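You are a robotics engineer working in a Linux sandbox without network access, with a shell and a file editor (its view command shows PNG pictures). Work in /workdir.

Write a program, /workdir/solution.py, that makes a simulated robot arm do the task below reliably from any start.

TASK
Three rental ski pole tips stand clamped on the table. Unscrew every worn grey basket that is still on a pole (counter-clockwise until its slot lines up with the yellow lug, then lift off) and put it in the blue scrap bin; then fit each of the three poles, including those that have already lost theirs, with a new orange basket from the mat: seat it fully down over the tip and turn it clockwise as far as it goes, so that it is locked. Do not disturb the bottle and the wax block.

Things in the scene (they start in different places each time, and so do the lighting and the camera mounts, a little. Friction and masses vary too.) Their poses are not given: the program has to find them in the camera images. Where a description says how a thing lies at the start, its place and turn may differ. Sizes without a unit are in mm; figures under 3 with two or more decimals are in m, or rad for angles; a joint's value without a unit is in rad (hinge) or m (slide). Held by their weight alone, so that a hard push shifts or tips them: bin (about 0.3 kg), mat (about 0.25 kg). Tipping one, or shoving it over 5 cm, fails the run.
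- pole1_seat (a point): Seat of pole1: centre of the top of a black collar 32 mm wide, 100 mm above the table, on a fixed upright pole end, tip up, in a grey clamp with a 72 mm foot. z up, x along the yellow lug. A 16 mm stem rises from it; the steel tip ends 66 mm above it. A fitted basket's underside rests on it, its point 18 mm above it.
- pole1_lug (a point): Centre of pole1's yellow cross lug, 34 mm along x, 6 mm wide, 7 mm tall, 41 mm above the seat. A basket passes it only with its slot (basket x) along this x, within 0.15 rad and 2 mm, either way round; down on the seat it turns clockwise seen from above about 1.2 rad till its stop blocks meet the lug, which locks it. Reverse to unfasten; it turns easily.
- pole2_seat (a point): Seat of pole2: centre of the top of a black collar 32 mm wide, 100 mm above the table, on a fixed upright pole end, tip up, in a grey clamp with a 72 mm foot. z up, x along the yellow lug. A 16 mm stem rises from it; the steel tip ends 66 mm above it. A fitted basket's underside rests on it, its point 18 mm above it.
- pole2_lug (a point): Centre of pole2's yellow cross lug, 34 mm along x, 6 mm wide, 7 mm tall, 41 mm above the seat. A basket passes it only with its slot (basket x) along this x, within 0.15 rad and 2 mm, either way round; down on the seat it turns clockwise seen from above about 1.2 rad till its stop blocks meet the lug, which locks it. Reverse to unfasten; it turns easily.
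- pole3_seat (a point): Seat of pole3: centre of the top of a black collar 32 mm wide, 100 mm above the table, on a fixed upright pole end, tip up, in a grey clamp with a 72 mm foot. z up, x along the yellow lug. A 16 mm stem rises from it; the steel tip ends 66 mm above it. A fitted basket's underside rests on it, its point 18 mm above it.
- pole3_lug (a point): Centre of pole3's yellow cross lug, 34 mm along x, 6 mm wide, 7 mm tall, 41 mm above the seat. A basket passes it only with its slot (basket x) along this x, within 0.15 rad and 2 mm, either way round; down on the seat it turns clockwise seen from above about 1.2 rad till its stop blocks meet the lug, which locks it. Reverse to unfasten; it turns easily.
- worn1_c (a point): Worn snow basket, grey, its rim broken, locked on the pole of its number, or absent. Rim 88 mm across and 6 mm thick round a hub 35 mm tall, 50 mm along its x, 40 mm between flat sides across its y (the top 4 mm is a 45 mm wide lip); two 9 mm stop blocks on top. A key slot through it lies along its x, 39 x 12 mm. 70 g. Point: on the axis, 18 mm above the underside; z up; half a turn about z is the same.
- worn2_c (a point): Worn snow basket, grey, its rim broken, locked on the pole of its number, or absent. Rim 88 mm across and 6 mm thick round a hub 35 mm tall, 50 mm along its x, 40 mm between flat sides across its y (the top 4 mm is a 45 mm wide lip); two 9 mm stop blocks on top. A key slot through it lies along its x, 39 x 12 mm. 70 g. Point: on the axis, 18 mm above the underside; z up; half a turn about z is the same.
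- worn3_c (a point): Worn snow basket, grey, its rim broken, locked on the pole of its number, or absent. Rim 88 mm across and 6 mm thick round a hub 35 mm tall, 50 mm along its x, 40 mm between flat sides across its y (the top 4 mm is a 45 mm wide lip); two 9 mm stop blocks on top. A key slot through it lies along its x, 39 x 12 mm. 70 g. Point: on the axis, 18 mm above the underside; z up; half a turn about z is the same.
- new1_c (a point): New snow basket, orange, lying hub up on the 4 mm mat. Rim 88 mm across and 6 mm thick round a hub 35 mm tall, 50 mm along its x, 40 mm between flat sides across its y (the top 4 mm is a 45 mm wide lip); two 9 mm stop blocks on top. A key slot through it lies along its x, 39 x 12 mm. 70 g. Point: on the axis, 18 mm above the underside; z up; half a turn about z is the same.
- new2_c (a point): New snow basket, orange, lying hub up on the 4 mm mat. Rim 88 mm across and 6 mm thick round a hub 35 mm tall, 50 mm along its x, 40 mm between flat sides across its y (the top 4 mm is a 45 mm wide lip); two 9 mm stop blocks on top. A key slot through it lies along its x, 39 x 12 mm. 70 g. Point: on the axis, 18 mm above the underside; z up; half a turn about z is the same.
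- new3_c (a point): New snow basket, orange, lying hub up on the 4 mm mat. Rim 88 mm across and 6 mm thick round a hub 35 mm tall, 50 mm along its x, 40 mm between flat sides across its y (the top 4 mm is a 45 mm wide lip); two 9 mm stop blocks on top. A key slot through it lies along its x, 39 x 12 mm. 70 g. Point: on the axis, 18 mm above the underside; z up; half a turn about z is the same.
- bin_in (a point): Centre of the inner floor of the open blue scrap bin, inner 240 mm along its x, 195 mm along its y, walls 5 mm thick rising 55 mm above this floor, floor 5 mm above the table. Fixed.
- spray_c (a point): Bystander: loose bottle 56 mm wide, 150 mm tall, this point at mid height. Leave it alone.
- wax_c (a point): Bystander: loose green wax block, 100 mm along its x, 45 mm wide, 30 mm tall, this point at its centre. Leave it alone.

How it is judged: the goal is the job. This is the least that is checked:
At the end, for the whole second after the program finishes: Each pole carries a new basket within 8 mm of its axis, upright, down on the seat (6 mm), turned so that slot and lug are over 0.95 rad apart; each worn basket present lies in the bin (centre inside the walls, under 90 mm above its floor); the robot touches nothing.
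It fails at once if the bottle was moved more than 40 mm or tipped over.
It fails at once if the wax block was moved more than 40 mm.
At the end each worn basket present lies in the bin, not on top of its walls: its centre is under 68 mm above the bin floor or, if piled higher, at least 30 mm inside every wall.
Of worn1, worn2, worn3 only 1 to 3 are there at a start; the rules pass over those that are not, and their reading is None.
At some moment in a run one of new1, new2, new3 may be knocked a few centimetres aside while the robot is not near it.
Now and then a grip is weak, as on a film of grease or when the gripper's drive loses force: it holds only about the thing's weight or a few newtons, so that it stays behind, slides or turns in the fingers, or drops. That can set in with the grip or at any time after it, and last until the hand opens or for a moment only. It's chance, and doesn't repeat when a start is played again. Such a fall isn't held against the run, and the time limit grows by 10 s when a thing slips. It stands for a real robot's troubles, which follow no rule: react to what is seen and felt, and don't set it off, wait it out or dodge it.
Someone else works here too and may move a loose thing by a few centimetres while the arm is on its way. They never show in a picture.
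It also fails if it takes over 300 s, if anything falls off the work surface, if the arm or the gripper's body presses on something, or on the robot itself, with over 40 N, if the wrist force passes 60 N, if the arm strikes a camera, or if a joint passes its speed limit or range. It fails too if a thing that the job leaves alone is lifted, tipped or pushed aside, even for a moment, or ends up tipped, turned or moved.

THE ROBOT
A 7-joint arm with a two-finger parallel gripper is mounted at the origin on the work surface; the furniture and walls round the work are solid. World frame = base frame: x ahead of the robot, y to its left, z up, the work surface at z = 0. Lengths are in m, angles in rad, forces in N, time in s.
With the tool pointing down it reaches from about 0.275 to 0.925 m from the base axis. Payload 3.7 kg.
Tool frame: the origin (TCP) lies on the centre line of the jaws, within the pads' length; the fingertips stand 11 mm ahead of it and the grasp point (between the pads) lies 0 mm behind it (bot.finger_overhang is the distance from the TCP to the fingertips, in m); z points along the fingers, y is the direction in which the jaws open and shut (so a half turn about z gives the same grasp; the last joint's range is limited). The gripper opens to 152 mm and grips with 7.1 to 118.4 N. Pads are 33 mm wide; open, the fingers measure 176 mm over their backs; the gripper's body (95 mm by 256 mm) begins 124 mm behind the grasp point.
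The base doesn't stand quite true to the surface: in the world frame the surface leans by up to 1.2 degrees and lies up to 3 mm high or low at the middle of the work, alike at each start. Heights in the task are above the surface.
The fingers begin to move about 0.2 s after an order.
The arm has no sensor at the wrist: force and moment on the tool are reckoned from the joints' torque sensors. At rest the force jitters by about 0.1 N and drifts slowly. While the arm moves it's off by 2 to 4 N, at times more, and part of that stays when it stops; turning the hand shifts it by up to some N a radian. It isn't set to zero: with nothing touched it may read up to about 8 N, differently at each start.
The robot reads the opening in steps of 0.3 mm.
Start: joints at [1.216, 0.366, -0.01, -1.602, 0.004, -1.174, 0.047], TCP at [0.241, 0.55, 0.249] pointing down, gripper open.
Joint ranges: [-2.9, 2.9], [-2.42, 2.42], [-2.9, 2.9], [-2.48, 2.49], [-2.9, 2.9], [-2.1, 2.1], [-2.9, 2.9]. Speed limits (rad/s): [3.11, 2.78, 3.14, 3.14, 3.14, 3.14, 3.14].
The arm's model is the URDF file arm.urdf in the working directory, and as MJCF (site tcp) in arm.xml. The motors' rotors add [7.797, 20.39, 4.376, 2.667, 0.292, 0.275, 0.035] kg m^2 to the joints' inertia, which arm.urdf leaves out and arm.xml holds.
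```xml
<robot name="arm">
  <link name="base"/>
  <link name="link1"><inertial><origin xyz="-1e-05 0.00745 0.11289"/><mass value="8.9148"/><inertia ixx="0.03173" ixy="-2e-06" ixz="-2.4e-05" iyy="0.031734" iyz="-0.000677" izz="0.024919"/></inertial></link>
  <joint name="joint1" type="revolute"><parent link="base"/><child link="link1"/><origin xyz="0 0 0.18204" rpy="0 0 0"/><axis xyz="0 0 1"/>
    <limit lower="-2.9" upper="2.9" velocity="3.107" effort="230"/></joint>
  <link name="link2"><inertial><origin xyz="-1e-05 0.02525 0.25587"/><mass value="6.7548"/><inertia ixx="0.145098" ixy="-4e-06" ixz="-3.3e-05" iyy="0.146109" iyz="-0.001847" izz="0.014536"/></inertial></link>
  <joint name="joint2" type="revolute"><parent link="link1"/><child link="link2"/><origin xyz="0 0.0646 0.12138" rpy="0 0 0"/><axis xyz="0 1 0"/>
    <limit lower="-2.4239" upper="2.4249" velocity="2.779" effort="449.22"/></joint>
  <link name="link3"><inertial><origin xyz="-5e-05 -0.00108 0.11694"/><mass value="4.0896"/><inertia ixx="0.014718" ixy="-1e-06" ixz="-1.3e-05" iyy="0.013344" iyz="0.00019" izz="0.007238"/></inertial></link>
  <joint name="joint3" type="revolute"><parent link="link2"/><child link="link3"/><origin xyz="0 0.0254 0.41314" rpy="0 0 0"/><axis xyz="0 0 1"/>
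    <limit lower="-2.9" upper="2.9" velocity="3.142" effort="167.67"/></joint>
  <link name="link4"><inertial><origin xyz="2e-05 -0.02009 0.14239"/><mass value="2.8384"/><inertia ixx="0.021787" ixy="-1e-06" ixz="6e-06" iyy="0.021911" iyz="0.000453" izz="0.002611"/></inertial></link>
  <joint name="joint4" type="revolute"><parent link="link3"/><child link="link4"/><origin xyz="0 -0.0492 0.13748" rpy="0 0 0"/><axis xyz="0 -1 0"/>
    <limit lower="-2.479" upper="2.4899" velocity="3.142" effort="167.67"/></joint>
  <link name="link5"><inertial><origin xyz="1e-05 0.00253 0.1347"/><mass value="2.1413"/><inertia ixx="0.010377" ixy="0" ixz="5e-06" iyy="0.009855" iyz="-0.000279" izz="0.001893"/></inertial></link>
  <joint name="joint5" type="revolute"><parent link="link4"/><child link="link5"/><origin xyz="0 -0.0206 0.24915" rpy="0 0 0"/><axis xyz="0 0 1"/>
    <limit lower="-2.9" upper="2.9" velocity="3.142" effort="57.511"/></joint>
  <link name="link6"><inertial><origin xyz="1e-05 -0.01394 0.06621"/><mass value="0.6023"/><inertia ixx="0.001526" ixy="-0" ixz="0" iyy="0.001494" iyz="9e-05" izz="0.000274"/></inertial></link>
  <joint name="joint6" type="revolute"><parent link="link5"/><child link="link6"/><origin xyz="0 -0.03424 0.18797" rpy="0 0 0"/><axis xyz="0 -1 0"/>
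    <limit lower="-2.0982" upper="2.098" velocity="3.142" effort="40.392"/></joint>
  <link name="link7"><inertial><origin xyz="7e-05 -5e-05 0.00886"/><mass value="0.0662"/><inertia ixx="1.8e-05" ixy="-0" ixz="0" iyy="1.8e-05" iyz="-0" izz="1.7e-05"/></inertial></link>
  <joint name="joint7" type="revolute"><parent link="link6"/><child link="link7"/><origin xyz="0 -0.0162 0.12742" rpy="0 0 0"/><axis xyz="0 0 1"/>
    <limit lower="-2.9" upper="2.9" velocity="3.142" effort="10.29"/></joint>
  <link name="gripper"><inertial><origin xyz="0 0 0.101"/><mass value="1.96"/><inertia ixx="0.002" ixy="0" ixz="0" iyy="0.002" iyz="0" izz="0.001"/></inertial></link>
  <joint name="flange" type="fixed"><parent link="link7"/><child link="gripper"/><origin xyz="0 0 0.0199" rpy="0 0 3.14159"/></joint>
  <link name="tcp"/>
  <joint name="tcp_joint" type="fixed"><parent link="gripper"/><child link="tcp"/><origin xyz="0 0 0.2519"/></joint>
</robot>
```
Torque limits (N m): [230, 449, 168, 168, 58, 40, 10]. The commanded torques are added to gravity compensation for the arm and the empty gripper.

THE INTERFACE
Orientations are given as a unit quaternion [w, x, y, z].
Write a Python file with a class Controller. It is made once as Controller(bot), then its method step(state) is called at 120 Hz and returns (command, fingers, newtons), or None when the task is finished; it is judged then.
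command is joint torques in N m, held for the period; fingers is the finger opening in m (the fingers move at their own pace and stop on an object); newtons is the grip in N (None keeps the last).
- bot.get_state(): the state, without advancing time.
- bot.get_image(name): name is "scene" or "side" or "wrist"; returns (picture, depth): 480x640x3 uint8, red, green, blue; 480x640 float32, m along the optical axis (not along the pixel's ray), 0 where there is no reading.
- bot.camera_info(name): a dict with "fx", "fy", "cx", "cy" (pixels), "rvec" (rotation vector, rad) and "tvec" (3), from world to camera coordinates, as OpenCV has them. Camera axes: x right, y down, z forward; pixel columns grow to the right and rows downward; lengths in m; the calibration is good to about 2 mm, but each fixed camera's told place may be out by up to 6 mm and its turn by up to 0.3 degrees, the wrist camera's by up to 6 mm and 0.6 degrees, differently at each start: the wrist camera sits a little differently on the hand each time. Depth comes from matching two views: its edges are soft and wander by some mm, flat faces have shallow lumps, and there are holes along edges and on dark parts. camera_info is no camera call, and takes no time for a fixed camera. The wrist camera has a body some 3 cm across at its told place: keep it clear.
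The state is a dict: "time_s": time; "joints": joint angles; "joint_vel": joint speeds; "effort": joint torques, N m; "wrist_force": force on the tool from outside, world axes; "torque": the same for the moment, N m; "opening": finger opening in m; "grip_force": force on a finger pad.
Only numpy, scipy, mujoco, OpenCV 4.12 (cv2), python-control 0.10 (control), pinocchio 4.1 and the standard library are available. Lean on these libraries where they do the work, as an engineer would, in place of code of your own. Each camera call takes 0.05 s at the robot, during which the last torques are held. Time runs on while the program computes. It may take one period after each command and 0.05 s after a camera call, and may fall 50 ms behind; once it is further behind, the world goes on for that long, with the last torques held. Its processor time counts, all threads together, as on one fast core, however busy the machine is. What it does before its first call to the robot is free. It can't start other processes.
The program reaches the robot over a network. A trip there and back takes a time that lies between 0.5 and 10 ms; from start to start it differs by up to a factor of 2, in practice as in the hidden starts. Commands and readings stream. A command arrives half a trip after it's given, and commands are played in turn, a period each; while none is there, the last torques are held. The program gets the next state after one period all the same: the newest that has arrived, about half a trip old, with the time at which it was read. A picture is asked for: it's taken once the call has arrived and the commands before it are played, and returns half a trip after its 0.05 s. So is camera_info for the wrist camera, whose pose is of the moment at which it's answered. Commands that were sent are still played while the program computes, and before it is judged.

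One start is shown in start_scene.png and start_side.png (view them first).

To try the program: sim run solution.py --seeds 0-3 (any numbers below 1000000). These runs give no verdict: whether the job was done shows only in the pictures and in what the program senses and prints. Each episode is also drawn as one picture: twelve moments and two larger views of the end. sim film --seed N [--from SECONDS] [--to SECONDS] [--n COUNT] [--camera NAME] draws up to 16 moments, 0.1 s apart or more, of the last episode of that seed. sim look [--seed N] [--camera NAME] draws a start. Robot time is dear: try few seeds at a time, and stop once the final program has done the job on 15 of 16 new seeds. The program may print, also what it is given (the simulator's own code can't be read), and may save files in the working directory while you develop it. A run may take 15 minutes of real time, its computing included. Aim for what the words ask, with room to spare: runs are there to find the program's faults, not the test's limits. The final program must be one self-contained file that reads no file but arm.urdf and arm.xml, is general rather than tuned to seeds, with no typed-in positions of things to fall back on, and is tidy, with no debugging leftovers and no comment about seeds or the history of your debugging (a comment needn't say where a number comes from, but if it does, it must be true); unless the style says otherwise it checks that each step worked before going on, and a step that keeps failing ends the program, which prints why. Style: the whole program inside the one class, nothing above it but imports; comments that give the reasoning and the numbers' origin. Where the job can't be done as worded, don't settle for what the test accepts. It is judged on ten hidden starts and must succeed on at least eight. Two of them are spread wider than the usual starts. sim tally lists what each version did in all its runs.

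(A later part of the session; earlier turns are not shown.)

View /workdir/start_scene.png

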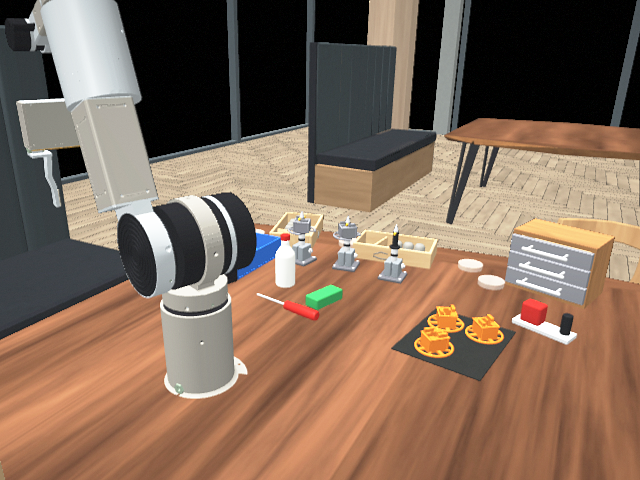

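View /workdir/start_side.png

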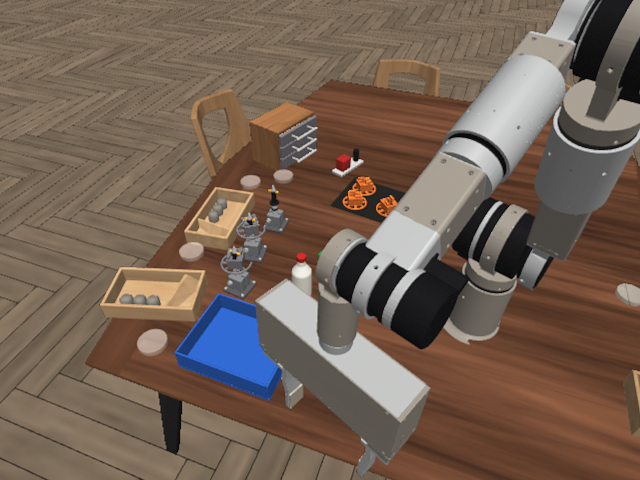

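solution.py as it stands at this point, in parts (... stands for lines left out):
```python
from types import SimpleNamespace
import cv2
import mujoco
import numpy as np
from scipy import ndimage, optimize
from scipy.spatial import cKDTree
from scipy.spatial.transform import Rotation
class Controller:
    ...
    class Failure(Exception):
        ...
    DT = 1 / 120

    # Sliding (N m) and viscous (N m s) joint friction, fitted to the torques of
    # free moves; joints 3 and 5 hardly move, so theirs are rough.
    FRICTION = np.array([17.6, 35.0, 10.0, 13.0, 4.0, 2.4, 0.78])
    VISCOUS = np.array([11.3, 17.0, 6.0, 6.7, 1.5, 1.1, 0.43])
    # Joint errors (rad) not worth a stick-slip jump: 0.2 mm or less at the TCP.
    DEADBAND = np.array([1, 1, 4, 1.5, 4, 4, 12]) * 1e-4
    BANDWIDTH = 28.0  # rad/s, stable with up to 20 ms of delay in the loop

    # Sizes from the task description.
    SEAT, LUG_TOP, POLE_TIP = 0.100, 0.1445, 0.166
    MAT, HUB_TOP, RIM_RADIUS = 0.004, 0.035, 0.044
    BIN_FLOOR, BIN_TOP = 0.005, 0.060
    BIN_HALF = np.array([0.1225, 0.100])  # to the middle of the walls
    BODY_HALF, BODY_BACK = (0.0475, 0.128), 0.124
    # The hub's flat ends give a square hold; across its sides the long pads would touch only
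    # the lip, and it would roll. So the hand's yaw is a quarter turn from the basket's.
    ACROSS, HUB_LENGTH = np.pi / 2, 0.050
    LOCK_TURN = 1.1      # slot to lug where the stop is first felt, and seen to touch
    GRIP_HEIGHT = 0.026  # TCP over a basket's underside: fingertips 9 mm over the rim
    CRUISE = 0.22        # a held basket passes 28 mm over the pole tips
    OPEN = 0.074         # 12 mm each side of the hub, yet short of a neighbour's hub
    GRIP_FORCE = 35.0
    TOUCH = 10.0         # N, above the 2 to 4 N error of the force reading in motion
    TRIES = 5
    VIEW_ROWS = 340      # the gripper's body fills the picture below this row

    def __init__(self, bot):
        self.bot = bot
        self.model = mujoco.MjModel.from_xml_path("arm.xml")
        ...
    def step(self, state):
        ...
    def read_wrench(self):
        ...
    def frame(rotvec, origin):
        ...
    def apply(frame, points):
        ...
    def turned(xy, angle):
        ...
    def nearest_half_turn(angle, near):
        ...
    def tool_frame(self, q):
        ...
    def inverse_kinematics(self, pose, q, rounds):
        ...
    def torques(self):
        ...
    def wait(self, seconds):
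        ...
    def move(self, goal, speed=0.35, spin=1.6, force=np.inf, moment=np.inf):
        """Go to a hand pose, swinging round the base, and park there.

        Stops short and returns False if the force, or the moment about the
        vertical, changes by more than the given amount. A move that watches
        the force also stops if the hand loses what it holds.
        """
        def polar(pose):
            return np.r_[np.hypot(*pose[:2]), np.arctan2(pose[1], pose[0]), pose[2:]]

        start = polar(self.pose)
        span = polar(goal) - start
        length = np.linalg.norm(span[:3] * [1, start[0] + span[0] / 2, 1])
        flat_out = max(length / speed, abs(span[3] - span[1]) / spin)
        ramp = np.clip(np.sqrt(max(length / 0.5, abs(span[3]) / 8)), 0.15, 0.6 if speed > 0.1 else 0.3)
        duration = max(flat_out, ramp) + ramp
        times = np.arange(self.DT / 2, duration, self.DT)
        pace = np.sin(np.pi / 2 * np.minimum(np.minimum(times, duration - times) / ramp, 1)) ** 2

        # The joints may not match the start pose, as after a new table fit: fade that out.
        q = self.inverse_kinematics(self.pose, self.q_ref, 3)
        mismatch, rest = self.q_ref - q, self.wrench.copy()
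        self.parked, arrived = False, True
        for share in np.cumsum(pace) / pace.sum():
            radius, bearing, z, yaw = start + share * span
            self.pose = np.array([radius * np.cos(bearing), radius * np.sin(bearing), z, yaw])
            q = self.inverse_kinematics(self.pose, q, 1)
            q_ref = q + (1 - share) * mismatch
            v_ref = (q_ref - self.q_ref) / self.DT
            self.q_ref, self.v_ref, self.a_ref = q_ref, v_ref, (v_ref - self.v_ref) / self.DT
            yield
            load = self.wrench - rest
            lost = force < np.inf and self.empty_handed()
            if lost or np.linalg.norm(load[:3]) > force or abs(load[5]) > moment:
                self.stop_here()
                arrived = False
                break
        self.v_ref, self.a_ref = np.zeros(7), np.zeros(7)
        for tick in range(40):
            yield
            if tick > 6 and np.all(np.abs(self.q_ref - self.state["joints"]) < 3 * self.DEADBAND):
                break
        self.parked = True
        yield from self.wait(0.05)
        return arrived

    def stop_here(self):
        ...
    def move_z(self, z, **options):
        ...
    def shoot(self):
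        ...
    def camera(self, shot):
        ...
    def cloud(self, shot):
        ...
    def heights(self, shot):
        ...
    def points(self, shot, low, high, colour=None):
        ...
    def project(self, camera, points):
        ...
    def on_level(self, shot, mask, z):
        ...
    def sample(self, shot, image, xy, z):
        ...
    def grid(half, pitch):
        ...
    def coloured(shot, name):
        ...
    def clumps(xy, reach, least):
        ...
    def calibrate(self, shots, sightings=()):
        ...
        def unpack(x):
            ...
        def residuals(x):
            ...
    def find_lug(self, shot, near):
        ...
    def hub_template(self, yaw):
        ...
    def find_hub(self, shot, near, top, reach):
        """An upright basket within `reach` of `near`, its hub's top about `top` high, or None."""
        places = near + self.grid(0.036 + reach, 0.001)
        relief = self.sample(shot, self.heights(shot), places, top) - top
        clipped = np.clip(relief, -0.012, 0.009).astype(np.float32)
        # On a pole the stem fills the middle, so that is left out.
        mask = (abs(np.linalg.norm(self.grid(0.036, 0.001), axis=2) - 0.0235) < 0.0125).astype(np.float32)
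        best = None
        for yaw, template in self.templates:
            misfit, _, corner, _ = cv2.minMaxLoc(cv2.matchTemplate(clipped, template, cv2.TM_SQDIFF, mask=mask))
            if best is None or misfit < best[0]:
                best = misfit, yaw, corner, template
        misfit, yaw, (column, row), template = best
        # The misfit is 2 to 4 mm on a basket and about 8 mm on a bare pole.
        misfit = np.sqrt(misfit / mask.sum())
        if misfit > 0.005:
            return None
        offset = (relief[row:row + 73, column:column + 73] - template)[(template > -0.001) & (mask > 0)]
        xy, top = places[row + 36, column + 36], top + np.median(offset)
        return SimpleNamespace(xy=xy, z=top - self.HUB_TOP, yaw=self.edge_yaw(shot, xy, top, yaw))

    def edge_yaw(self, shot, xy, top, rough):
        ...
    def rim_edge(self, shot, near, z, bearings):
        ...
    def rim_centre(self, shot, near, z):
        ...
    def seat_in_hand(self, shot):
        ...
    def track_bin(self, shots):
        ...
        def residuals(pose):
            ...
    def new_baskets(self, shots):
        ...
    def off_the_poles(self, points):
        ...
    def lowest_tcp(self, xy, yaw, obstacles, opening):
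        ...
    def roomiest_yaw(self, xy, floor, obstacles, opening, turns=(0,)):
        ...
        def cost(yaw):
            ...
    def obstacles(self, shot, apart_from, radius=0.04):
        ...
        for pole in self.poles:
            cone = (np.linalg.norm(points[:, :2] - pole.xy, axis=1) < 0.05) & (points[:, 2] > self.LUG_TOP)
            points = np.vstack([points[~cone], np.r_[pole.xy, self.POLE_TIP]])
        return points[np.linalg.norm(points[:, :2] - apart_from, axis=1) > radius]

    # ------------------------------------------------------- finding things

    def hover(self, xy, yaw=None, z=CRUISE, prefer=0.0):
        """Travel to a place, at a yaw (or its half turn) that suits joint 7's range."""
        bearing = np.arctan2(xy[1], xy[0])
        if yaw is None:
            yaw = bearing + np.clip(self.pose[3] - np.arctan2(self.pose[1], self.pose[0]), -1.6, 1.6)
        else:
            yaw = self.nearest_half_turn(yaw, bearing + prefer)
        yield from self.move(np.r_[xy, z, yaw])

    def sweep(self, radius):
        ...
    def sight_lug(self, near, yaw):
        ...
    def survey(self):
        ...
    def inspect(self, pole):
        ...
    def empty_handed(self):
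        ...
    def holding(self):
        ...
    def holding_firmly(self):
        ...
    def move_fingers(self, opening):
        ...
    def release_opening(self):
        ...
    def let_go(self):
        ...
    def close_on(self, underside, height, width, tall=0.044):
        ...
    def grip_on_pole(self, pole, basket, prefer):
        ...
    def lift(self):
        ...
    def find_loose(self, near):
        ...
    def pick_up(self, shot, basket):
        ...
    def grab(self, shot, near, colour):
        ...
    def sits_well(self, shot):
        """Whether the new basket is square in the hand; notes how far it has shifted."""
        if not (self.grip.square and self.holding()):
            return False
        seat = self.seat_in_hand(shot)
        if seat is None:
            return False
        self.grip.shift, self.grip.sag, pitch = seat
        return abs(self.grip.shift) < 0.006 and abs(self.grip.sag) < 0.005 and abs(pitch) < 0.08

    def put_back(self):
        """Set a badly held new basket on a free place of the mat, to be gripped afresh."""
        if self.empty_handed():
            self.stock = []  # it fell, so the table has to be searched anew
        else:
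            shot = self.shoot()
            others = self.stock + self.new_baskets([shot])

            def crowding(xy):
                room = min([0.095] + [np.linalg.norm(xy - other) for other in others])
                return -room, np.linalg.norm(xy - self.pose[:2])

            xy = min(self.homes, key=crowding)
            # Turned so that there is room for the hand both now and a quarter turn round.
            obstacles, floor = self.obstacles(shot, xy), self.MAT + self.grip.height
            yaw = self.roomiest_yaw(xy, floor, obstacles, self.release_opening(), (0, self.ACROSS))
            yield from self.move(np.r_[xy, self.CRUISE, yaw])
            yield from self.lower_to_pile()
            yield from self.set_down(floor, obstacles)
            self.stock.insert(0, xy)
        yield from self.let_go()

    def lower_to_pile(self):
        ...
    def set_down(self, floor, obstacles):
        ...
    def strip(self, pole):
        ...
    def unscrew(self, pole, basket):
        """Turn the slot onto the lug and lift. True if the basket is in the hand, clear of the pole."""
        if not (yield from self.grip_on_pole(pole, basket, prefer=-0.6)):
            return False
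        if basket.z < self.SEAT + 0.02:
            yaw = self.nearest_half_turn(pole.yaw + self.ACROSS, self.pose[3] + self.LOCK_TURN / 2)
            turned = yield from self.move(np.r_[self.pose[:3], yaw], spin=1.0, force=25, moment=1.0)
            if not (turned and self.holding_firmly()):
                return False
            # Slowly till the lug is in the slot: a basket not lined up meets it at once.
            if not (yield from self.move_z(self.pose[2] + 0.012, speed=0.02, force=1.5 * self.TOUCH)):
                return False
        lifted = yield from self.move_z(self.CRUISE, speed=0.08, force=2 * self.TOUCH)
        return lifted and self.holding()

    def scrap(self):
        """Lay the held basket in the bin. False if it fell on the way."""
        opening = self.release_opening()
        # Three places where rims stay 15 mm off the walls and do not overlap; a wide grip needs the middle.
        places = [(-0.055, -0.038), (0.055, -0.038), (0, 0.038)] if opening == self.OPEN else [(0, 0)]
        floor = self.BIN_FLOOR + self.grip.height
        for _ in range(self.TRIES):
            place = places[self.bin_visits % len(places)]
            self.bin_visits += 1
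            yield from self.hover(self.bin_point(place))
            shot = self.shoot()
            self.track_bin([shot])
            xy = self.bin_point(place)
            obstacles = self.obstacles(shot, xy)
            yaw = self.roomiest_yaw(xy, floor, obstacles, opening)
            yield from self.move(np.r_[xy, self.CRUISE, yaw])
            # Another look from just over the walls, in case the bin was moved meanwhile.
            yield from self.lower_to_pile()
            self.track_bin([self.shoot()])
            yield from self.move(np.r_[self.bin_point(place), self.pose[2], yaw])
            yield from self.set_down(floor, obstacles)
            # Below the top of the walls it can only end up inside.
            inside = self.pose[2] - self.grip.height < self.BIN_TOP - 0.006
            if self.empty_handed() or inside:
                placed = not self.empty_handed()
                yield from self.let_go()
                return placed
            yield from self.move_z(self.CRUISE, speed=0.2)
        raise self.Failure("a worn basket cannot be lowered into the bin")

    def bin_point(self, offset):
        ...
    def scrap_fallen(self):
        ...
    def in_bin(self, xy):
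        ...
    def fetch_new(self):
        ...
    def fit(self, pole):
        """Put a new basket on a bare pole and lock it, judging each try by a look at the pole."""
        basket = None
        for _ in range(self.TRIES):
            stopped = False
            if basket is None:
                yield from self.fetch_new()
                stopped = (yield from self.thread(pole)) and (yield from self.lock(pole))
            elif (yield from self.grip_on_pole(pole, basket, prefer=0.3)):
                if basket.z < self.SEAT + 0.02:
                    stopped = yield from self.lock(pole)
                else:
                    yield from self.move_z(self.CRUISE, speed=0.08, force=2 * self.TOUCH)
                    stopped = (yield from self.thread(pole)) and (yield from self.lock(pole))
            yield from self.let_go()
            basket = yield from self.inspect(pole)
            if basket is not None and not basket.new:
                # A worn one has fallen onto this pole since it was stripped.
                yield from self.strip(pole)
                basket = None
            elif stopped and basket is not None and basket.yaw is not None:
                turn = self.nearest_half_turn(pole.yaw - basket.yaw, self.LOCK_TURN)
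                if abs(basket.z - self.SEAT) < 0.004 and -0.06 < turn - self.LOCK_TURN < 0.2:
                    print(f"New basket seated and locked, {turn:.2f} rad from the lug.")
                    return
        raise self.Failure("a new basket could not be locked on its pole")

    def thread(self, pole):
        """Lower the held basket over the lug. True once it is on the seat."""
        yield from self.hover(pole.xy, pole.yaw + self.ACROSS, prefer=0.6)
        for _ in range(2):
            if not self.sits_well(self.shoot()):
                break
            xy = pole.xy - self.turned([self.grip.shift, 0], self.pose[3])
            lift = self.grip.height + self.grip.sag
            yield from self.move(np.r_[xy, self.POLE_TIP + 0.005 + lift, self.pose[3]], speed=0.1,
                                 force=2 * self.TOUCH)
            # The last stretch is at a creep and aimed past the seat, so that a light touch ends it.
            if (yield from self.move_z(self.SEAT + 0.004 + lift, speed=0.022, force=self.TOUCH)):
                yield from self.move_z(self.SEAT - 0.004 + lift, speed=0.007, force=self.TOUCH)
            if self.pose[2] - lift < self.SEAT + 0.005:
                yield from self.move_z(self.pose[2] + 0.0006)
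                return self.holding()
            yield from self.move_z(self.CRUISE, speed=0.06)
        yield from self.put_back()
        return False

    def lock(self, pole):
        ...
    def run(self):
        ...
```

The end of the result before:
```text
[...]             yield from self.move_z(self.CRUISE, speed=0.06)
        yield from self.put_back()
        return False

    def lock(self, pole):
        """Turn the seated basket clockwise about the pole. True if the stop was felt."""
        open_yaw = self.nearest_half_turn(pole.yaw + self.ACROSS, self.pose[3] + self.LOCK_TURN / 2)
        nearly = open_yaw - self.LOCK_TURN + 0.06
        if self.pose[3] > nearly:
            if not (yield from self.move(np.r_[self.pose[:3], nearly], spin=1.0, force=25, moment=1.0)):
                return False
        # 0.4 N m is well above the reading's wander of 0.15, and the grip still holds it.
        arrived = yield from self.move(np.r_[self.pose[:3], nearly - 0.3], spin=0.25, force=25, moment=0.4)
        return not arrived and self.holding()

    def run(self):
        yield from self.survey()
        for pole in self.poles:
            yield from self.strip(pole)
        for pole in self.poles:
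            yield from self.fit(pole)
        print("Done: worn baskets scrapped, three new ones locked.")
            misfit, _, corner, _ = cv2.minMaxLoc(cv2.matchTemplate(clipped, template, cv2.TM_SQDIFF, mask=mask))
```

```bash
cd /workdir; python - <<'E'
exec(open('dev/ed.py').read())
rep("""                else:
                    yield from self.move_z(self.CRUISE, speed=0.08, force=2 * self.TOUCH)
                    stopped""","""                elif (yield from self.lift()):
                    stopped""")
rep("yaw=None, z=CRUISE, prefer","yaw=None, prefer")
rep("        yield from self.move(np.r_[xy, z, yaw])","        yield from self.move(np.r_[xy, self.CRUISE, yaw])")
rep("# rad/s, stable with up to 20 ms of delay in the loop","# rad/s, kept low for the network's delay and the 8 ms period")
rep("""            misfit, _, corner, _ = cv2.minMaxLoc(cv2.matchTemplate(clipped, template, cv2.TM_SQDIFF, mask=mask))
""","""            misfits = cv2.matchTemplate(clipped, template, cv2.TM_SQDIFF, mask=mask)
            misfit, _, corner, _ = cv2.minMaxLoc(misfits)
""")
rep("""        offset = (relief[row""","""        # The templates are 73 cells across, with the axis at cell 36.
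        offset = (relief[row""")
rep("""        ramp = np.clip(""","""        # Gentle ramps (about 0.5 m/s^2 or 8 rad/s^2), cut short for slow moves.
        ramp = np.clip(""")
rep("    GRIP_FORCE = 35.0\n","    GRIP_FORCE = 35.0    # N, 50 times a basket's weight, and enough to turn it hard to the stop\n")
rep("""            lift = self.grip.height + self.grip.sag
""","""            hang = self.grip.height + self.grip.sag  # from the TCP down to the underside
""")
s=s.replace("0.005 + lift","0.005 + hang").replace("0.004 + lift","0.004 + hang").replace("[2] - lift <","[2] - hang <")
rep("""                yield from self.move_z(self.pose[2] + 0.0006)""","""                yield from self.move_z(self.pose[2] + 0.0006)  # off the seat's friction, for the turn""")
rep("""        return abs(self.grip.shift) < 0.006""","""        # A shift or sag can be aimed off; a pitch of 0.08 uses up 3 of the bore's 4 mm of play.
        return abs(self.grip.shift) < 0.006""")
save()
E
python -m pyflakes solution.py; sim run solution.py --seeds 100-105
```

```text
seed 100: ran (123.84 s, 0.63 s of it while the program computed)
  peaks (forces smoothed over 0.04 s; joint_speed as a share of its limit): {'wrist_N': 13.65, 'joint_speed': 0.55}; upsets: ['new3 knocked at 8.7 s']
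  printed:
    New basket seated and locked, 1.10 rad from the lug.
    New basket seated and locked, 1.10 rad from the lug.
    New basket seated and locked, 1.09 rad from the lug.
    Done: worn baskets scrapped, three new ones locked.
seed 101: ran (120.68 s, 0.65 s of it while the program computed)
  peaks (forces smoothed over 0.04 s; joint_speed as a share of its limit): {'wrist_N': 27.39, 'joint_speed': 0.55}; upsets: ['new1 knocked at 32.5 s']
  printed:
    New basket seated and locked, 1.10 rad from the lug.
    New basket seated and locked, 1.09 rad from the lug.
    New basket seated and locked, 1.09 rad from the lug.
    Done: worn baskets scrapped, three new ones locked.
seed 102: ran (125.94 s, 0.7 s of it while the program computed)
  peaks (forces smoothed over 0.04 s; joint_speed as a share of its limit): {'wrist_N': 16.94, 'joint_speed': 0.55}; upsets: ['new2 knocked at 11.6 s', 'bin was moved 26 mm at 23.1 s']
  printed:
    New basket seated and locked, 1.11 rad from the lug.
    New basket seated and locked, 1.09 rad from the lug.
    New basket seated and locked, 1.11 rad from the lug.
    Done: worn baskets scrapped, three new ones locked.
seed 103: ran (118.48 s, 0.69 s of it while the program computed)
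  peaks (forces smoothed over 0.04 s; joint_speed as a share of its limit): {'wrist_N': 17.82, 'joint_speed': 0.54}; upsets: ['new2 knocked at 25.0 s', 'bin was moved 18 mm at 26.2 s']
  printed:
    New basket seated and locked, 1.07 rad from the lug.
    New basket seated and locked, 1.10 rad from the lug.
    New basket seated and locked, 1.10 rad from the lug.
    Done: worn baskets scrapped, three new ones locked.
seed 104: ran (126.04 s, 0.53 s of it while the program computed)
  peaks (forces smoothed over 0.04 s; joint_speed as a share of its limit): {'wrist_N': 16.66, 'joint_speed': 0.55}; upsets: ['new1 knocked at 31.0 s']
  printed:
    New basket seated and locked, 1.10 rad from the lug.
    New basket seated and locked, 1.10 rad from the lug.
    New basket seated and locked, 1.11 rad from the lug.
    Done: worn baskets scrapped, three new ones locked.
seed 105: ran (153.56 s, 0.8 s of it while the program computed)
  peaks (forces smoothed over 0.04 s; joint_speed as a share of its limit): {'wrist_N': 19.22, 'joint_speed': 0.55}; upsets: ['bin was moved 29 mm at 27.8 s', 'new2 knocked at 31.1 s']
  printed:
    New basket seated and locked, 1.08 rad from the lug.
    New basket seated and locked, 1.10 rad from the lug.
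    New basket seated and locked, 1.10 rad from the lug.
    Done: worn baskets scrapped, three new ones locked.
seed 100 drawn, picture: /workdir/pics/film_29_100.png
seed 101 drawn, picture: /workdir/pics/film_29_101.png
seed 102 drawn, picture: /workdir/pics/film_29_102.png
seed 103 drawn, picture: /workdir/pics/film_29_103.png
seed 104 drawn, picture: /workdir/pics/film_29_104.png
seed 105 drawn, picture: /workdir/pics/film_29_105.png
6 run
```

```bash
cd /workdir; cat > dev/mont.py <<'E'
import cv2,sys,glob,numpy as np
im=[cv2.imread(sorted(glob.glob('pics/film_*_%s.png'%s))[-1])[675:,600:] for s in sys.argv[1:]]
im=[cv2.putText(cv2.resize(i[110:400,60:400],None,fx=1.8,fy=1.8),s,(5,25),0,.9,(0,255,255),2) for i,s in zip(im,sys.argv[1:])]
im+=[im[0]*0]*(-len(im)%3); cv2.imwrite('dev/m.png',np.vstack([np.hstack(im[i:i+3]) for i in range(0,len(im),3)]))
E
python dev/mont.py 100 101 102 103 104 105
```

View /workdir/dev/m.png

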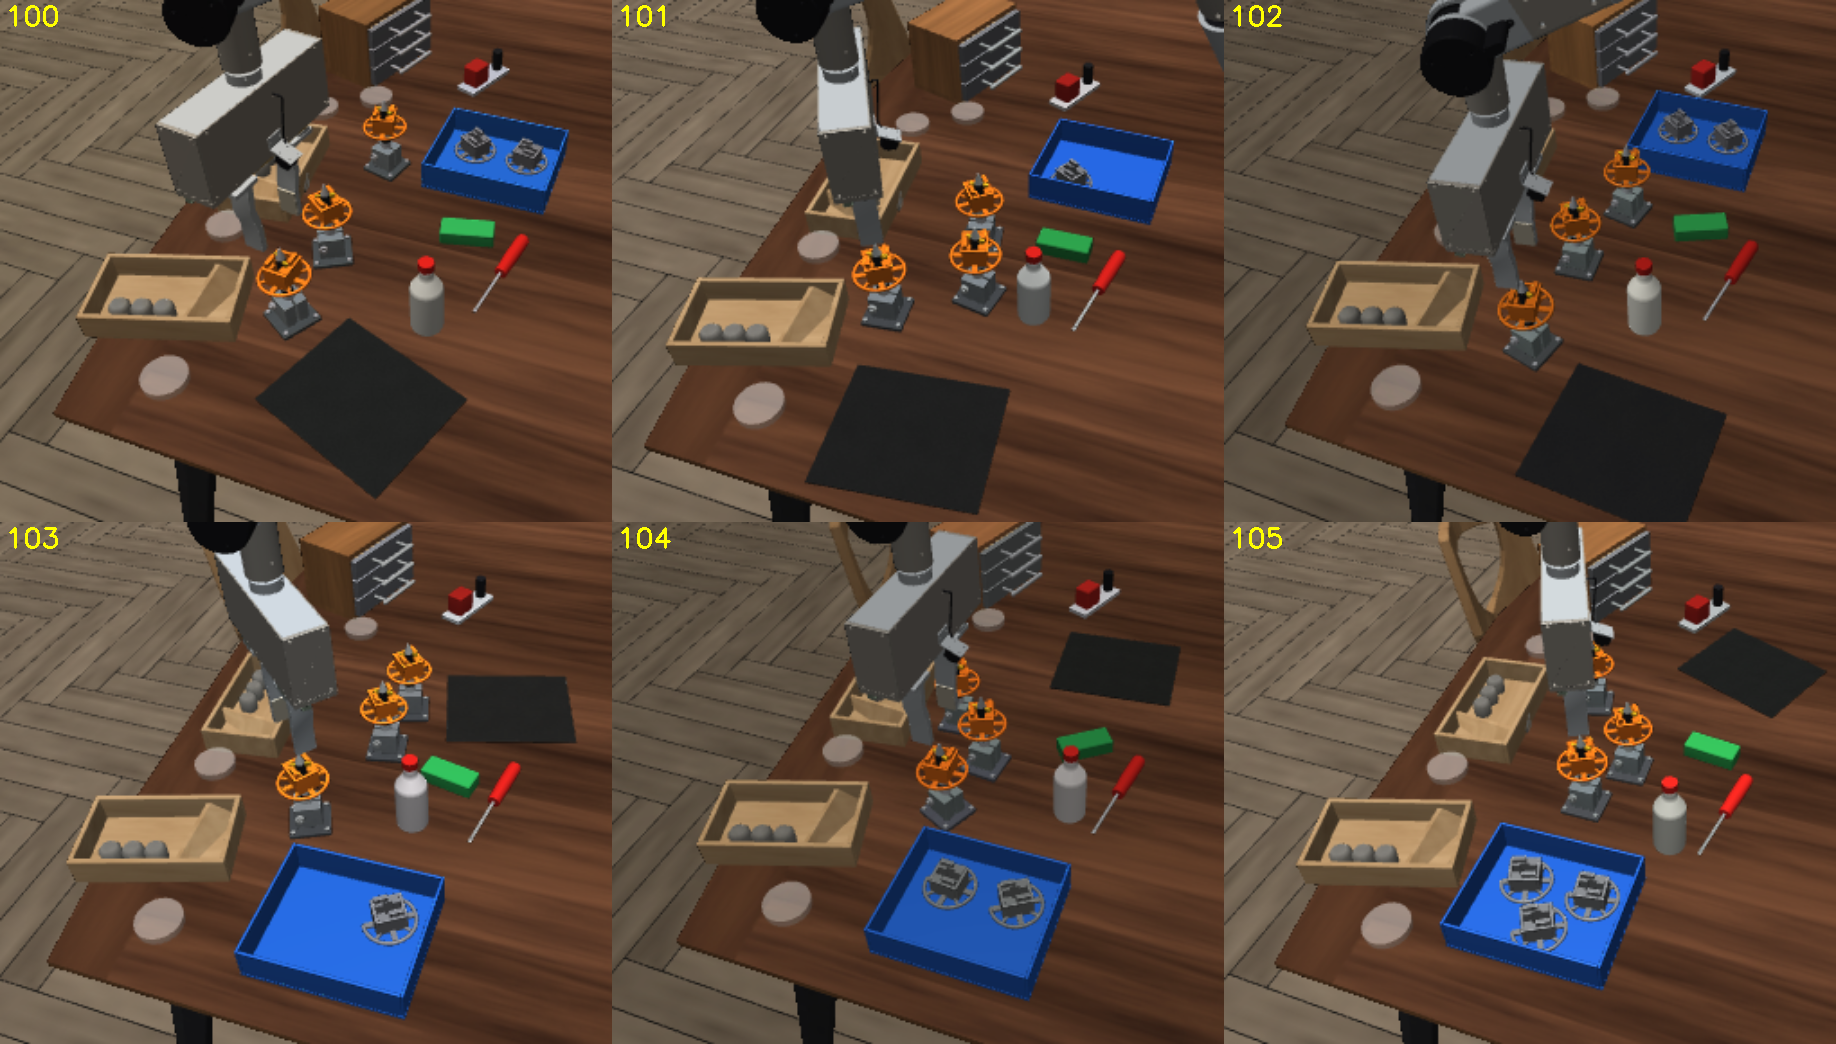

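```bash
cd /workdir; sim run solution.py --seeds 106-110 | grep -v drawn; sim run solution.py --seeds 111-115 | grep -v drawn; python dev/mont.py 106 107 108 109 110 111 112 113 114 115
```

View /workdir/dev/m.png

```text
seed 106: ran (110.12 s, 0.72 s of it while the program computed)
  peaks (forces smoothed over 0.04 s; joint_speed as a share of its limit): {'wrist_N': 17.99, 'joint_speed': 0.55}; upsets: ['new1 knocked at 48.1 s']
  printed:
    New basket seated and locked, 1.10 rad from the lug.
    New basket seated and locked, 1.11 rad from the lug.
    New basket seated and locked, 1.10 rad from the lug.
    Done: worn baskets scrapped, three new ones locked.
seed 107: ran (126.04 s, 0.59 s of it while the program computed)
  peaks (forces smoothed over 0.04 s; joint_speed as a share of its limit): {'wrist_N': 17.37, 'joint_speed': 0.55}; upsets: ['new2 knocked at 54.8 s']
  printed:
    New basket seated and locked, 1.09 rad from the lug.
    New basket seated and locked, 1.10 rad from the lug.
    New basket seated and locked, 1.10 rad from the lug.
    Done: worn baskets scrapped, three new ones locked.
seed 108: ran (120.72 s, 0.62 s of it while the program computed)
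  peaks (forces smoothed over 0.04 s; joint_speed as a share of its limit): {'wrist_N': 13.84, 'joint_speed': 0.54}; upsets: ['bin was moved 27 mm at 27.0 s', 'new2 knocked at 57.6 s']
  printed:
    New basket seated and locked, 1.10 rad from the lug.
    New basket seated and locked, 1.10 rad from the lug.
    New basket seated and locked, 1.10 rad from the lug.
    Done: worn baskets scrapped, three new ones locked.
seed 109: ran (140.35 s, 0.51 s of it while the program computed)
  peaks (forces smoothed over 0.04 s; joint_speed as a share of its limit): {'wrist_N': 15.57, 'joint_speed': 0.55}
  printed:
    New basket seated and locked, 1.10 rad from the lug.
    New basket seated and locked, 1.10 rad from the lug.
    New basket seated and locked, 1.10 rad from the lug.
    Done: worn baskets scrapped, three new ones locked.
seed 110: ran (100.79 s, 0.62 s of it while the program computed)
  peaks (forces smoothed over 0.04 s; joint_speed as a share of its limit): {'wrist_N': 14.27, 'joint_speed': 0.54}; upsets: ['new2 knocked at 52.1 s']
  printed:
    New basket seated and locked, 1.09 rad from the lug.
    New basket seated and locked, 1.09 rad from the lug.
    New basket seated and locked, 1.09 rad from the lug.
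    Done: worn baskets scrapped, three new ones locked.
5 run
seed 111: ran (125.12 s, 0.61 s of it while the program computed)
  peaks (forces smoothed over 0.04 s; joint_speed as a share of its limit): {'wrist_N': 19.58, 'joint_speed': 0.55}; upsets: ['new1 knocked at 13.7 s']
  printed:
    New basket seated and locked, 1.08 rad from the lug.
    New basket seated and locked, 1.07 rad from the lug.
    New basket seated and locked, 1.10 rad from the lug.
    Done: worn baskets scrapped, three new ones locked.
seed 112: ran (141.12 s, 0.48 s of it while the program computed)
  peaks (forces smoothed over 0.04 s; joint_speed as a share of its limit): {'wrist_N': 16.55, 'joint_speed': 0.53}; upsets: ['new1 knocked at 57.4 s']
  printed:
    New basket seated and locked, 1.10 rad from the lug.
    New basket seated and locked, 1.09 rad from the lug.
    New basket seated and locked, 1.10 rad from the lug.
    Done: worn baskets scrapped, three new ones locked.
seed 113: ran (122.34 s, 0.57 s of it while the program computed)
  peaks (forces smoothed over 0.04 s; joint_speed as a share of its limit): {'wrist_N': 16.84, 'joint_speed': 0.55}
  printed:
    New basket seated and locked, 1.10 rad from the lug.
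    New basket seated and locked, 1.10 rad from the lug.
    New basket seated and locked, 1.10 rad from the lug.
    Done: worn baskets scrapped, three new ones locked.
seed 114: ran (104.07 s, 0.43 s of it while the program computed)
  peaks (forces smoothed over 0.04 s; joint_speed as a share of its limit): {'wrist_N': 15.76, 'joint_speed': 0.55}; upsets: ['new1 knocked at 9.5 s']
  printed:
    New basket seated and locked, 1.10 rad from the lug.
    New basket seated and locked, 1.10 rad from the lug.
    New basket seated and locked, 1.10 rad from the lug.
    Done: worn baskets scrapped, three new ones locked.
seed 115: ran (109.6 s, 0.71 s of it while the program computed)
  peaks (forces smoothed over 0.04 s; joint_speed as a share of its limit): {'wrist_N': 15.66, 'joint_speed': 0.55}; upsets: ['new1 knocked at 36.5 s']
  printed:
    New basket seated and locked, 1.10 rad from the lug.
    New basket seated and locked, 1.09 rad from the lug.
    New basket seated and locked, 1.10 rad from the lug.
    Done: worn baskets scrapped, three new ones locked.
5 run
```

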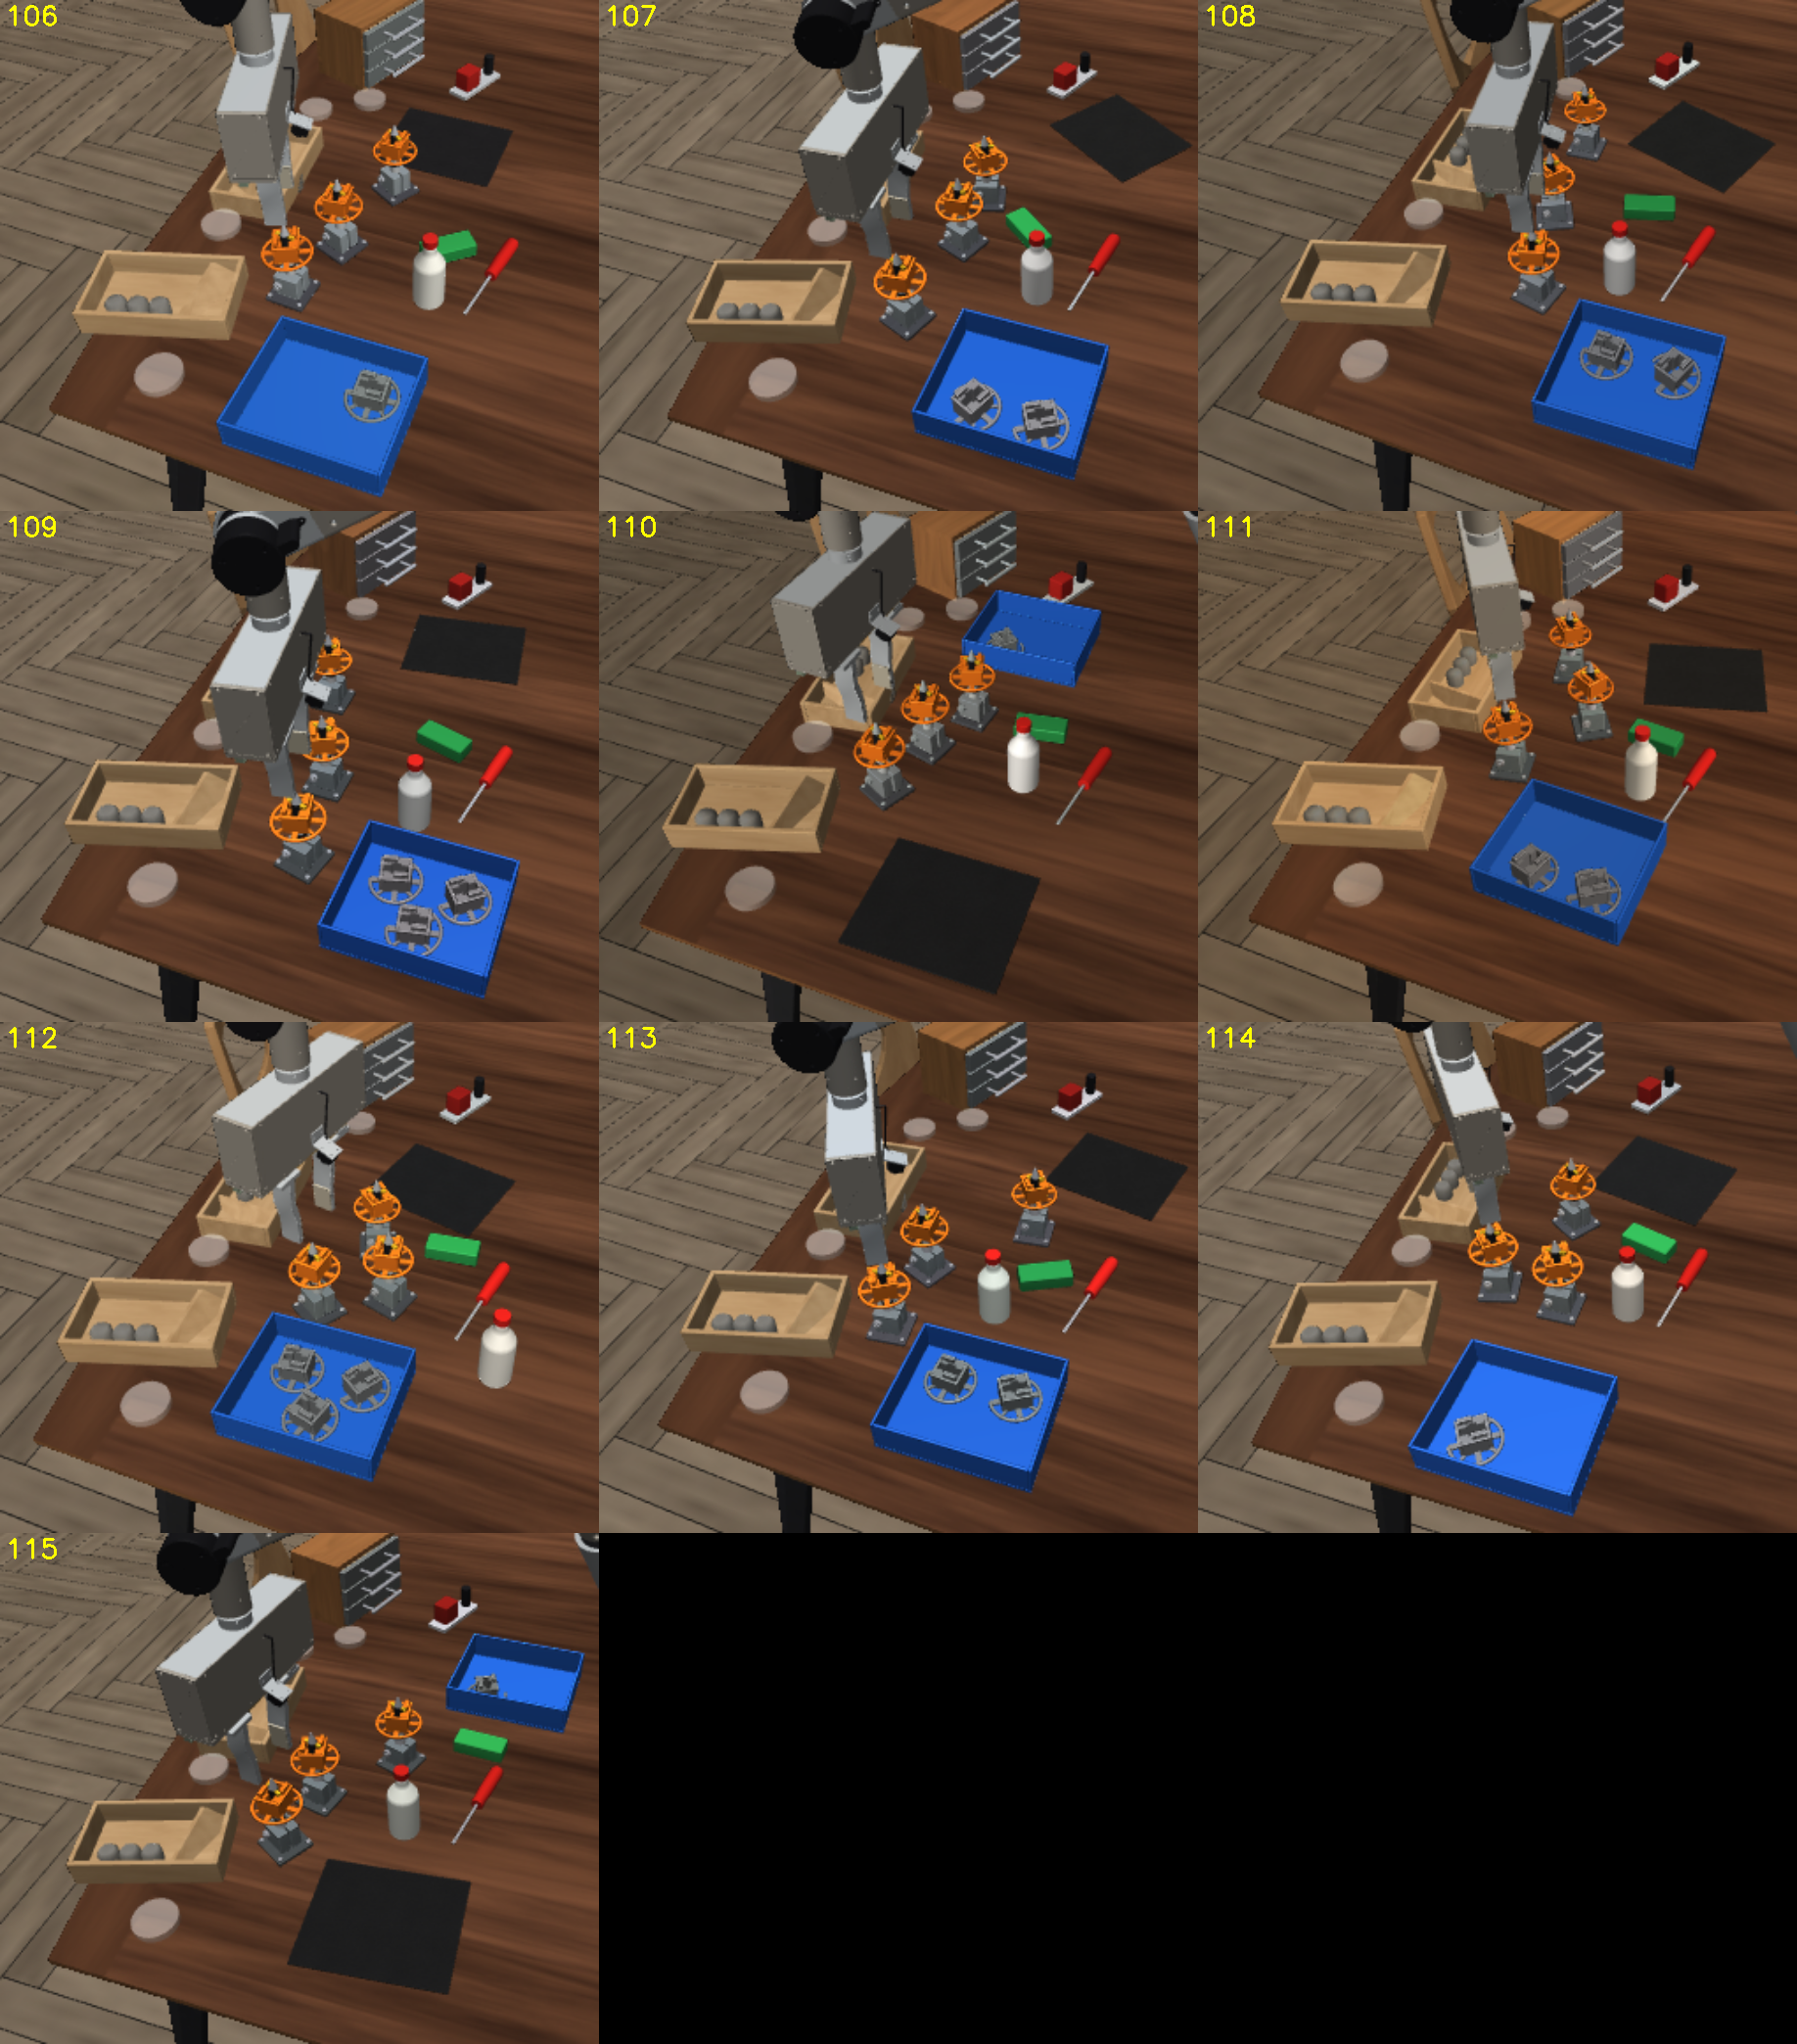

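```bash
cd /workdir; sim tally | tail -30; grep -niE "seed|dbg|debug|pickle|open\(" solution.py; wc -l solution.py
```

```text
versions 1-1: 1 runs
version 2, dev/base.py: 1 runs, on seeds 0; peak wrist force 0 N, highest fall 0 mm, largest shift of a thing to be left alone 0 mm
version 3, dev/base.py: 1 runs, on seeds 0; peak wrist force 2 N, highest fall 0 mm, largest shift of a thing to be left alone 0 mm
version 4, dev/t.py: 1 runs, on seeds 2; peak wrist force 2 N, highest fall 0 mm, largest shift of a thing to be left alone 0 mm
version 5, dev/t.py: 1 runs, on seeds 2; peak wrist force 3 N, highest fall 0 mm, largest shift of a thing to be left alone 0 mm
version 6, dev/t.py: 1 runs, on seeds 2; peak wrist force 32 N, highest fall 0 mm, largest shift of a thing to be left alone 0 mm
version 7, dev/t.py: 4 runs, on seeds 10-13; peak wrist force 3 N, highest fall 0 mm, largest shift of a thing to be left alone 0 mm
version 8, dev/t.py: 1 runs, on seeds 10; peak wrist force 16 N, highest fall 0 mm, largest shift of a thing to be left alone 0 mm
version 9, dev/t.py: 6 runs, on seeds 11-16; peak wrist force 27 N, highest fall 0 mm, largest shift of a thing to be left alone 0 mm
version 10, dev/t.py: 1 runs, on seeds 12; peak wrist force 18 N, highest fall 0 mm, largest shift of a thing to be left alone 0 mm
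version 11, dev/t.py: 3 runs, on seeds 20-22; peak wrist force 61 N, highest fall 161 mm, largest shift of a thing to be left alone 18 mm
version 12, dev/t.py: 2 runs, on seeds 20,22; peak wrist force 15 N, highest fall 161 mm, largest shift of a thing to be left alone 0 mm
version 13, solution.py as it stands: 16 runs, on seeds 100-115; peak wrist force 27 N, highest fall 1 mm, largest shift of a thing to be left alone 0 mm
957 solution.py
```

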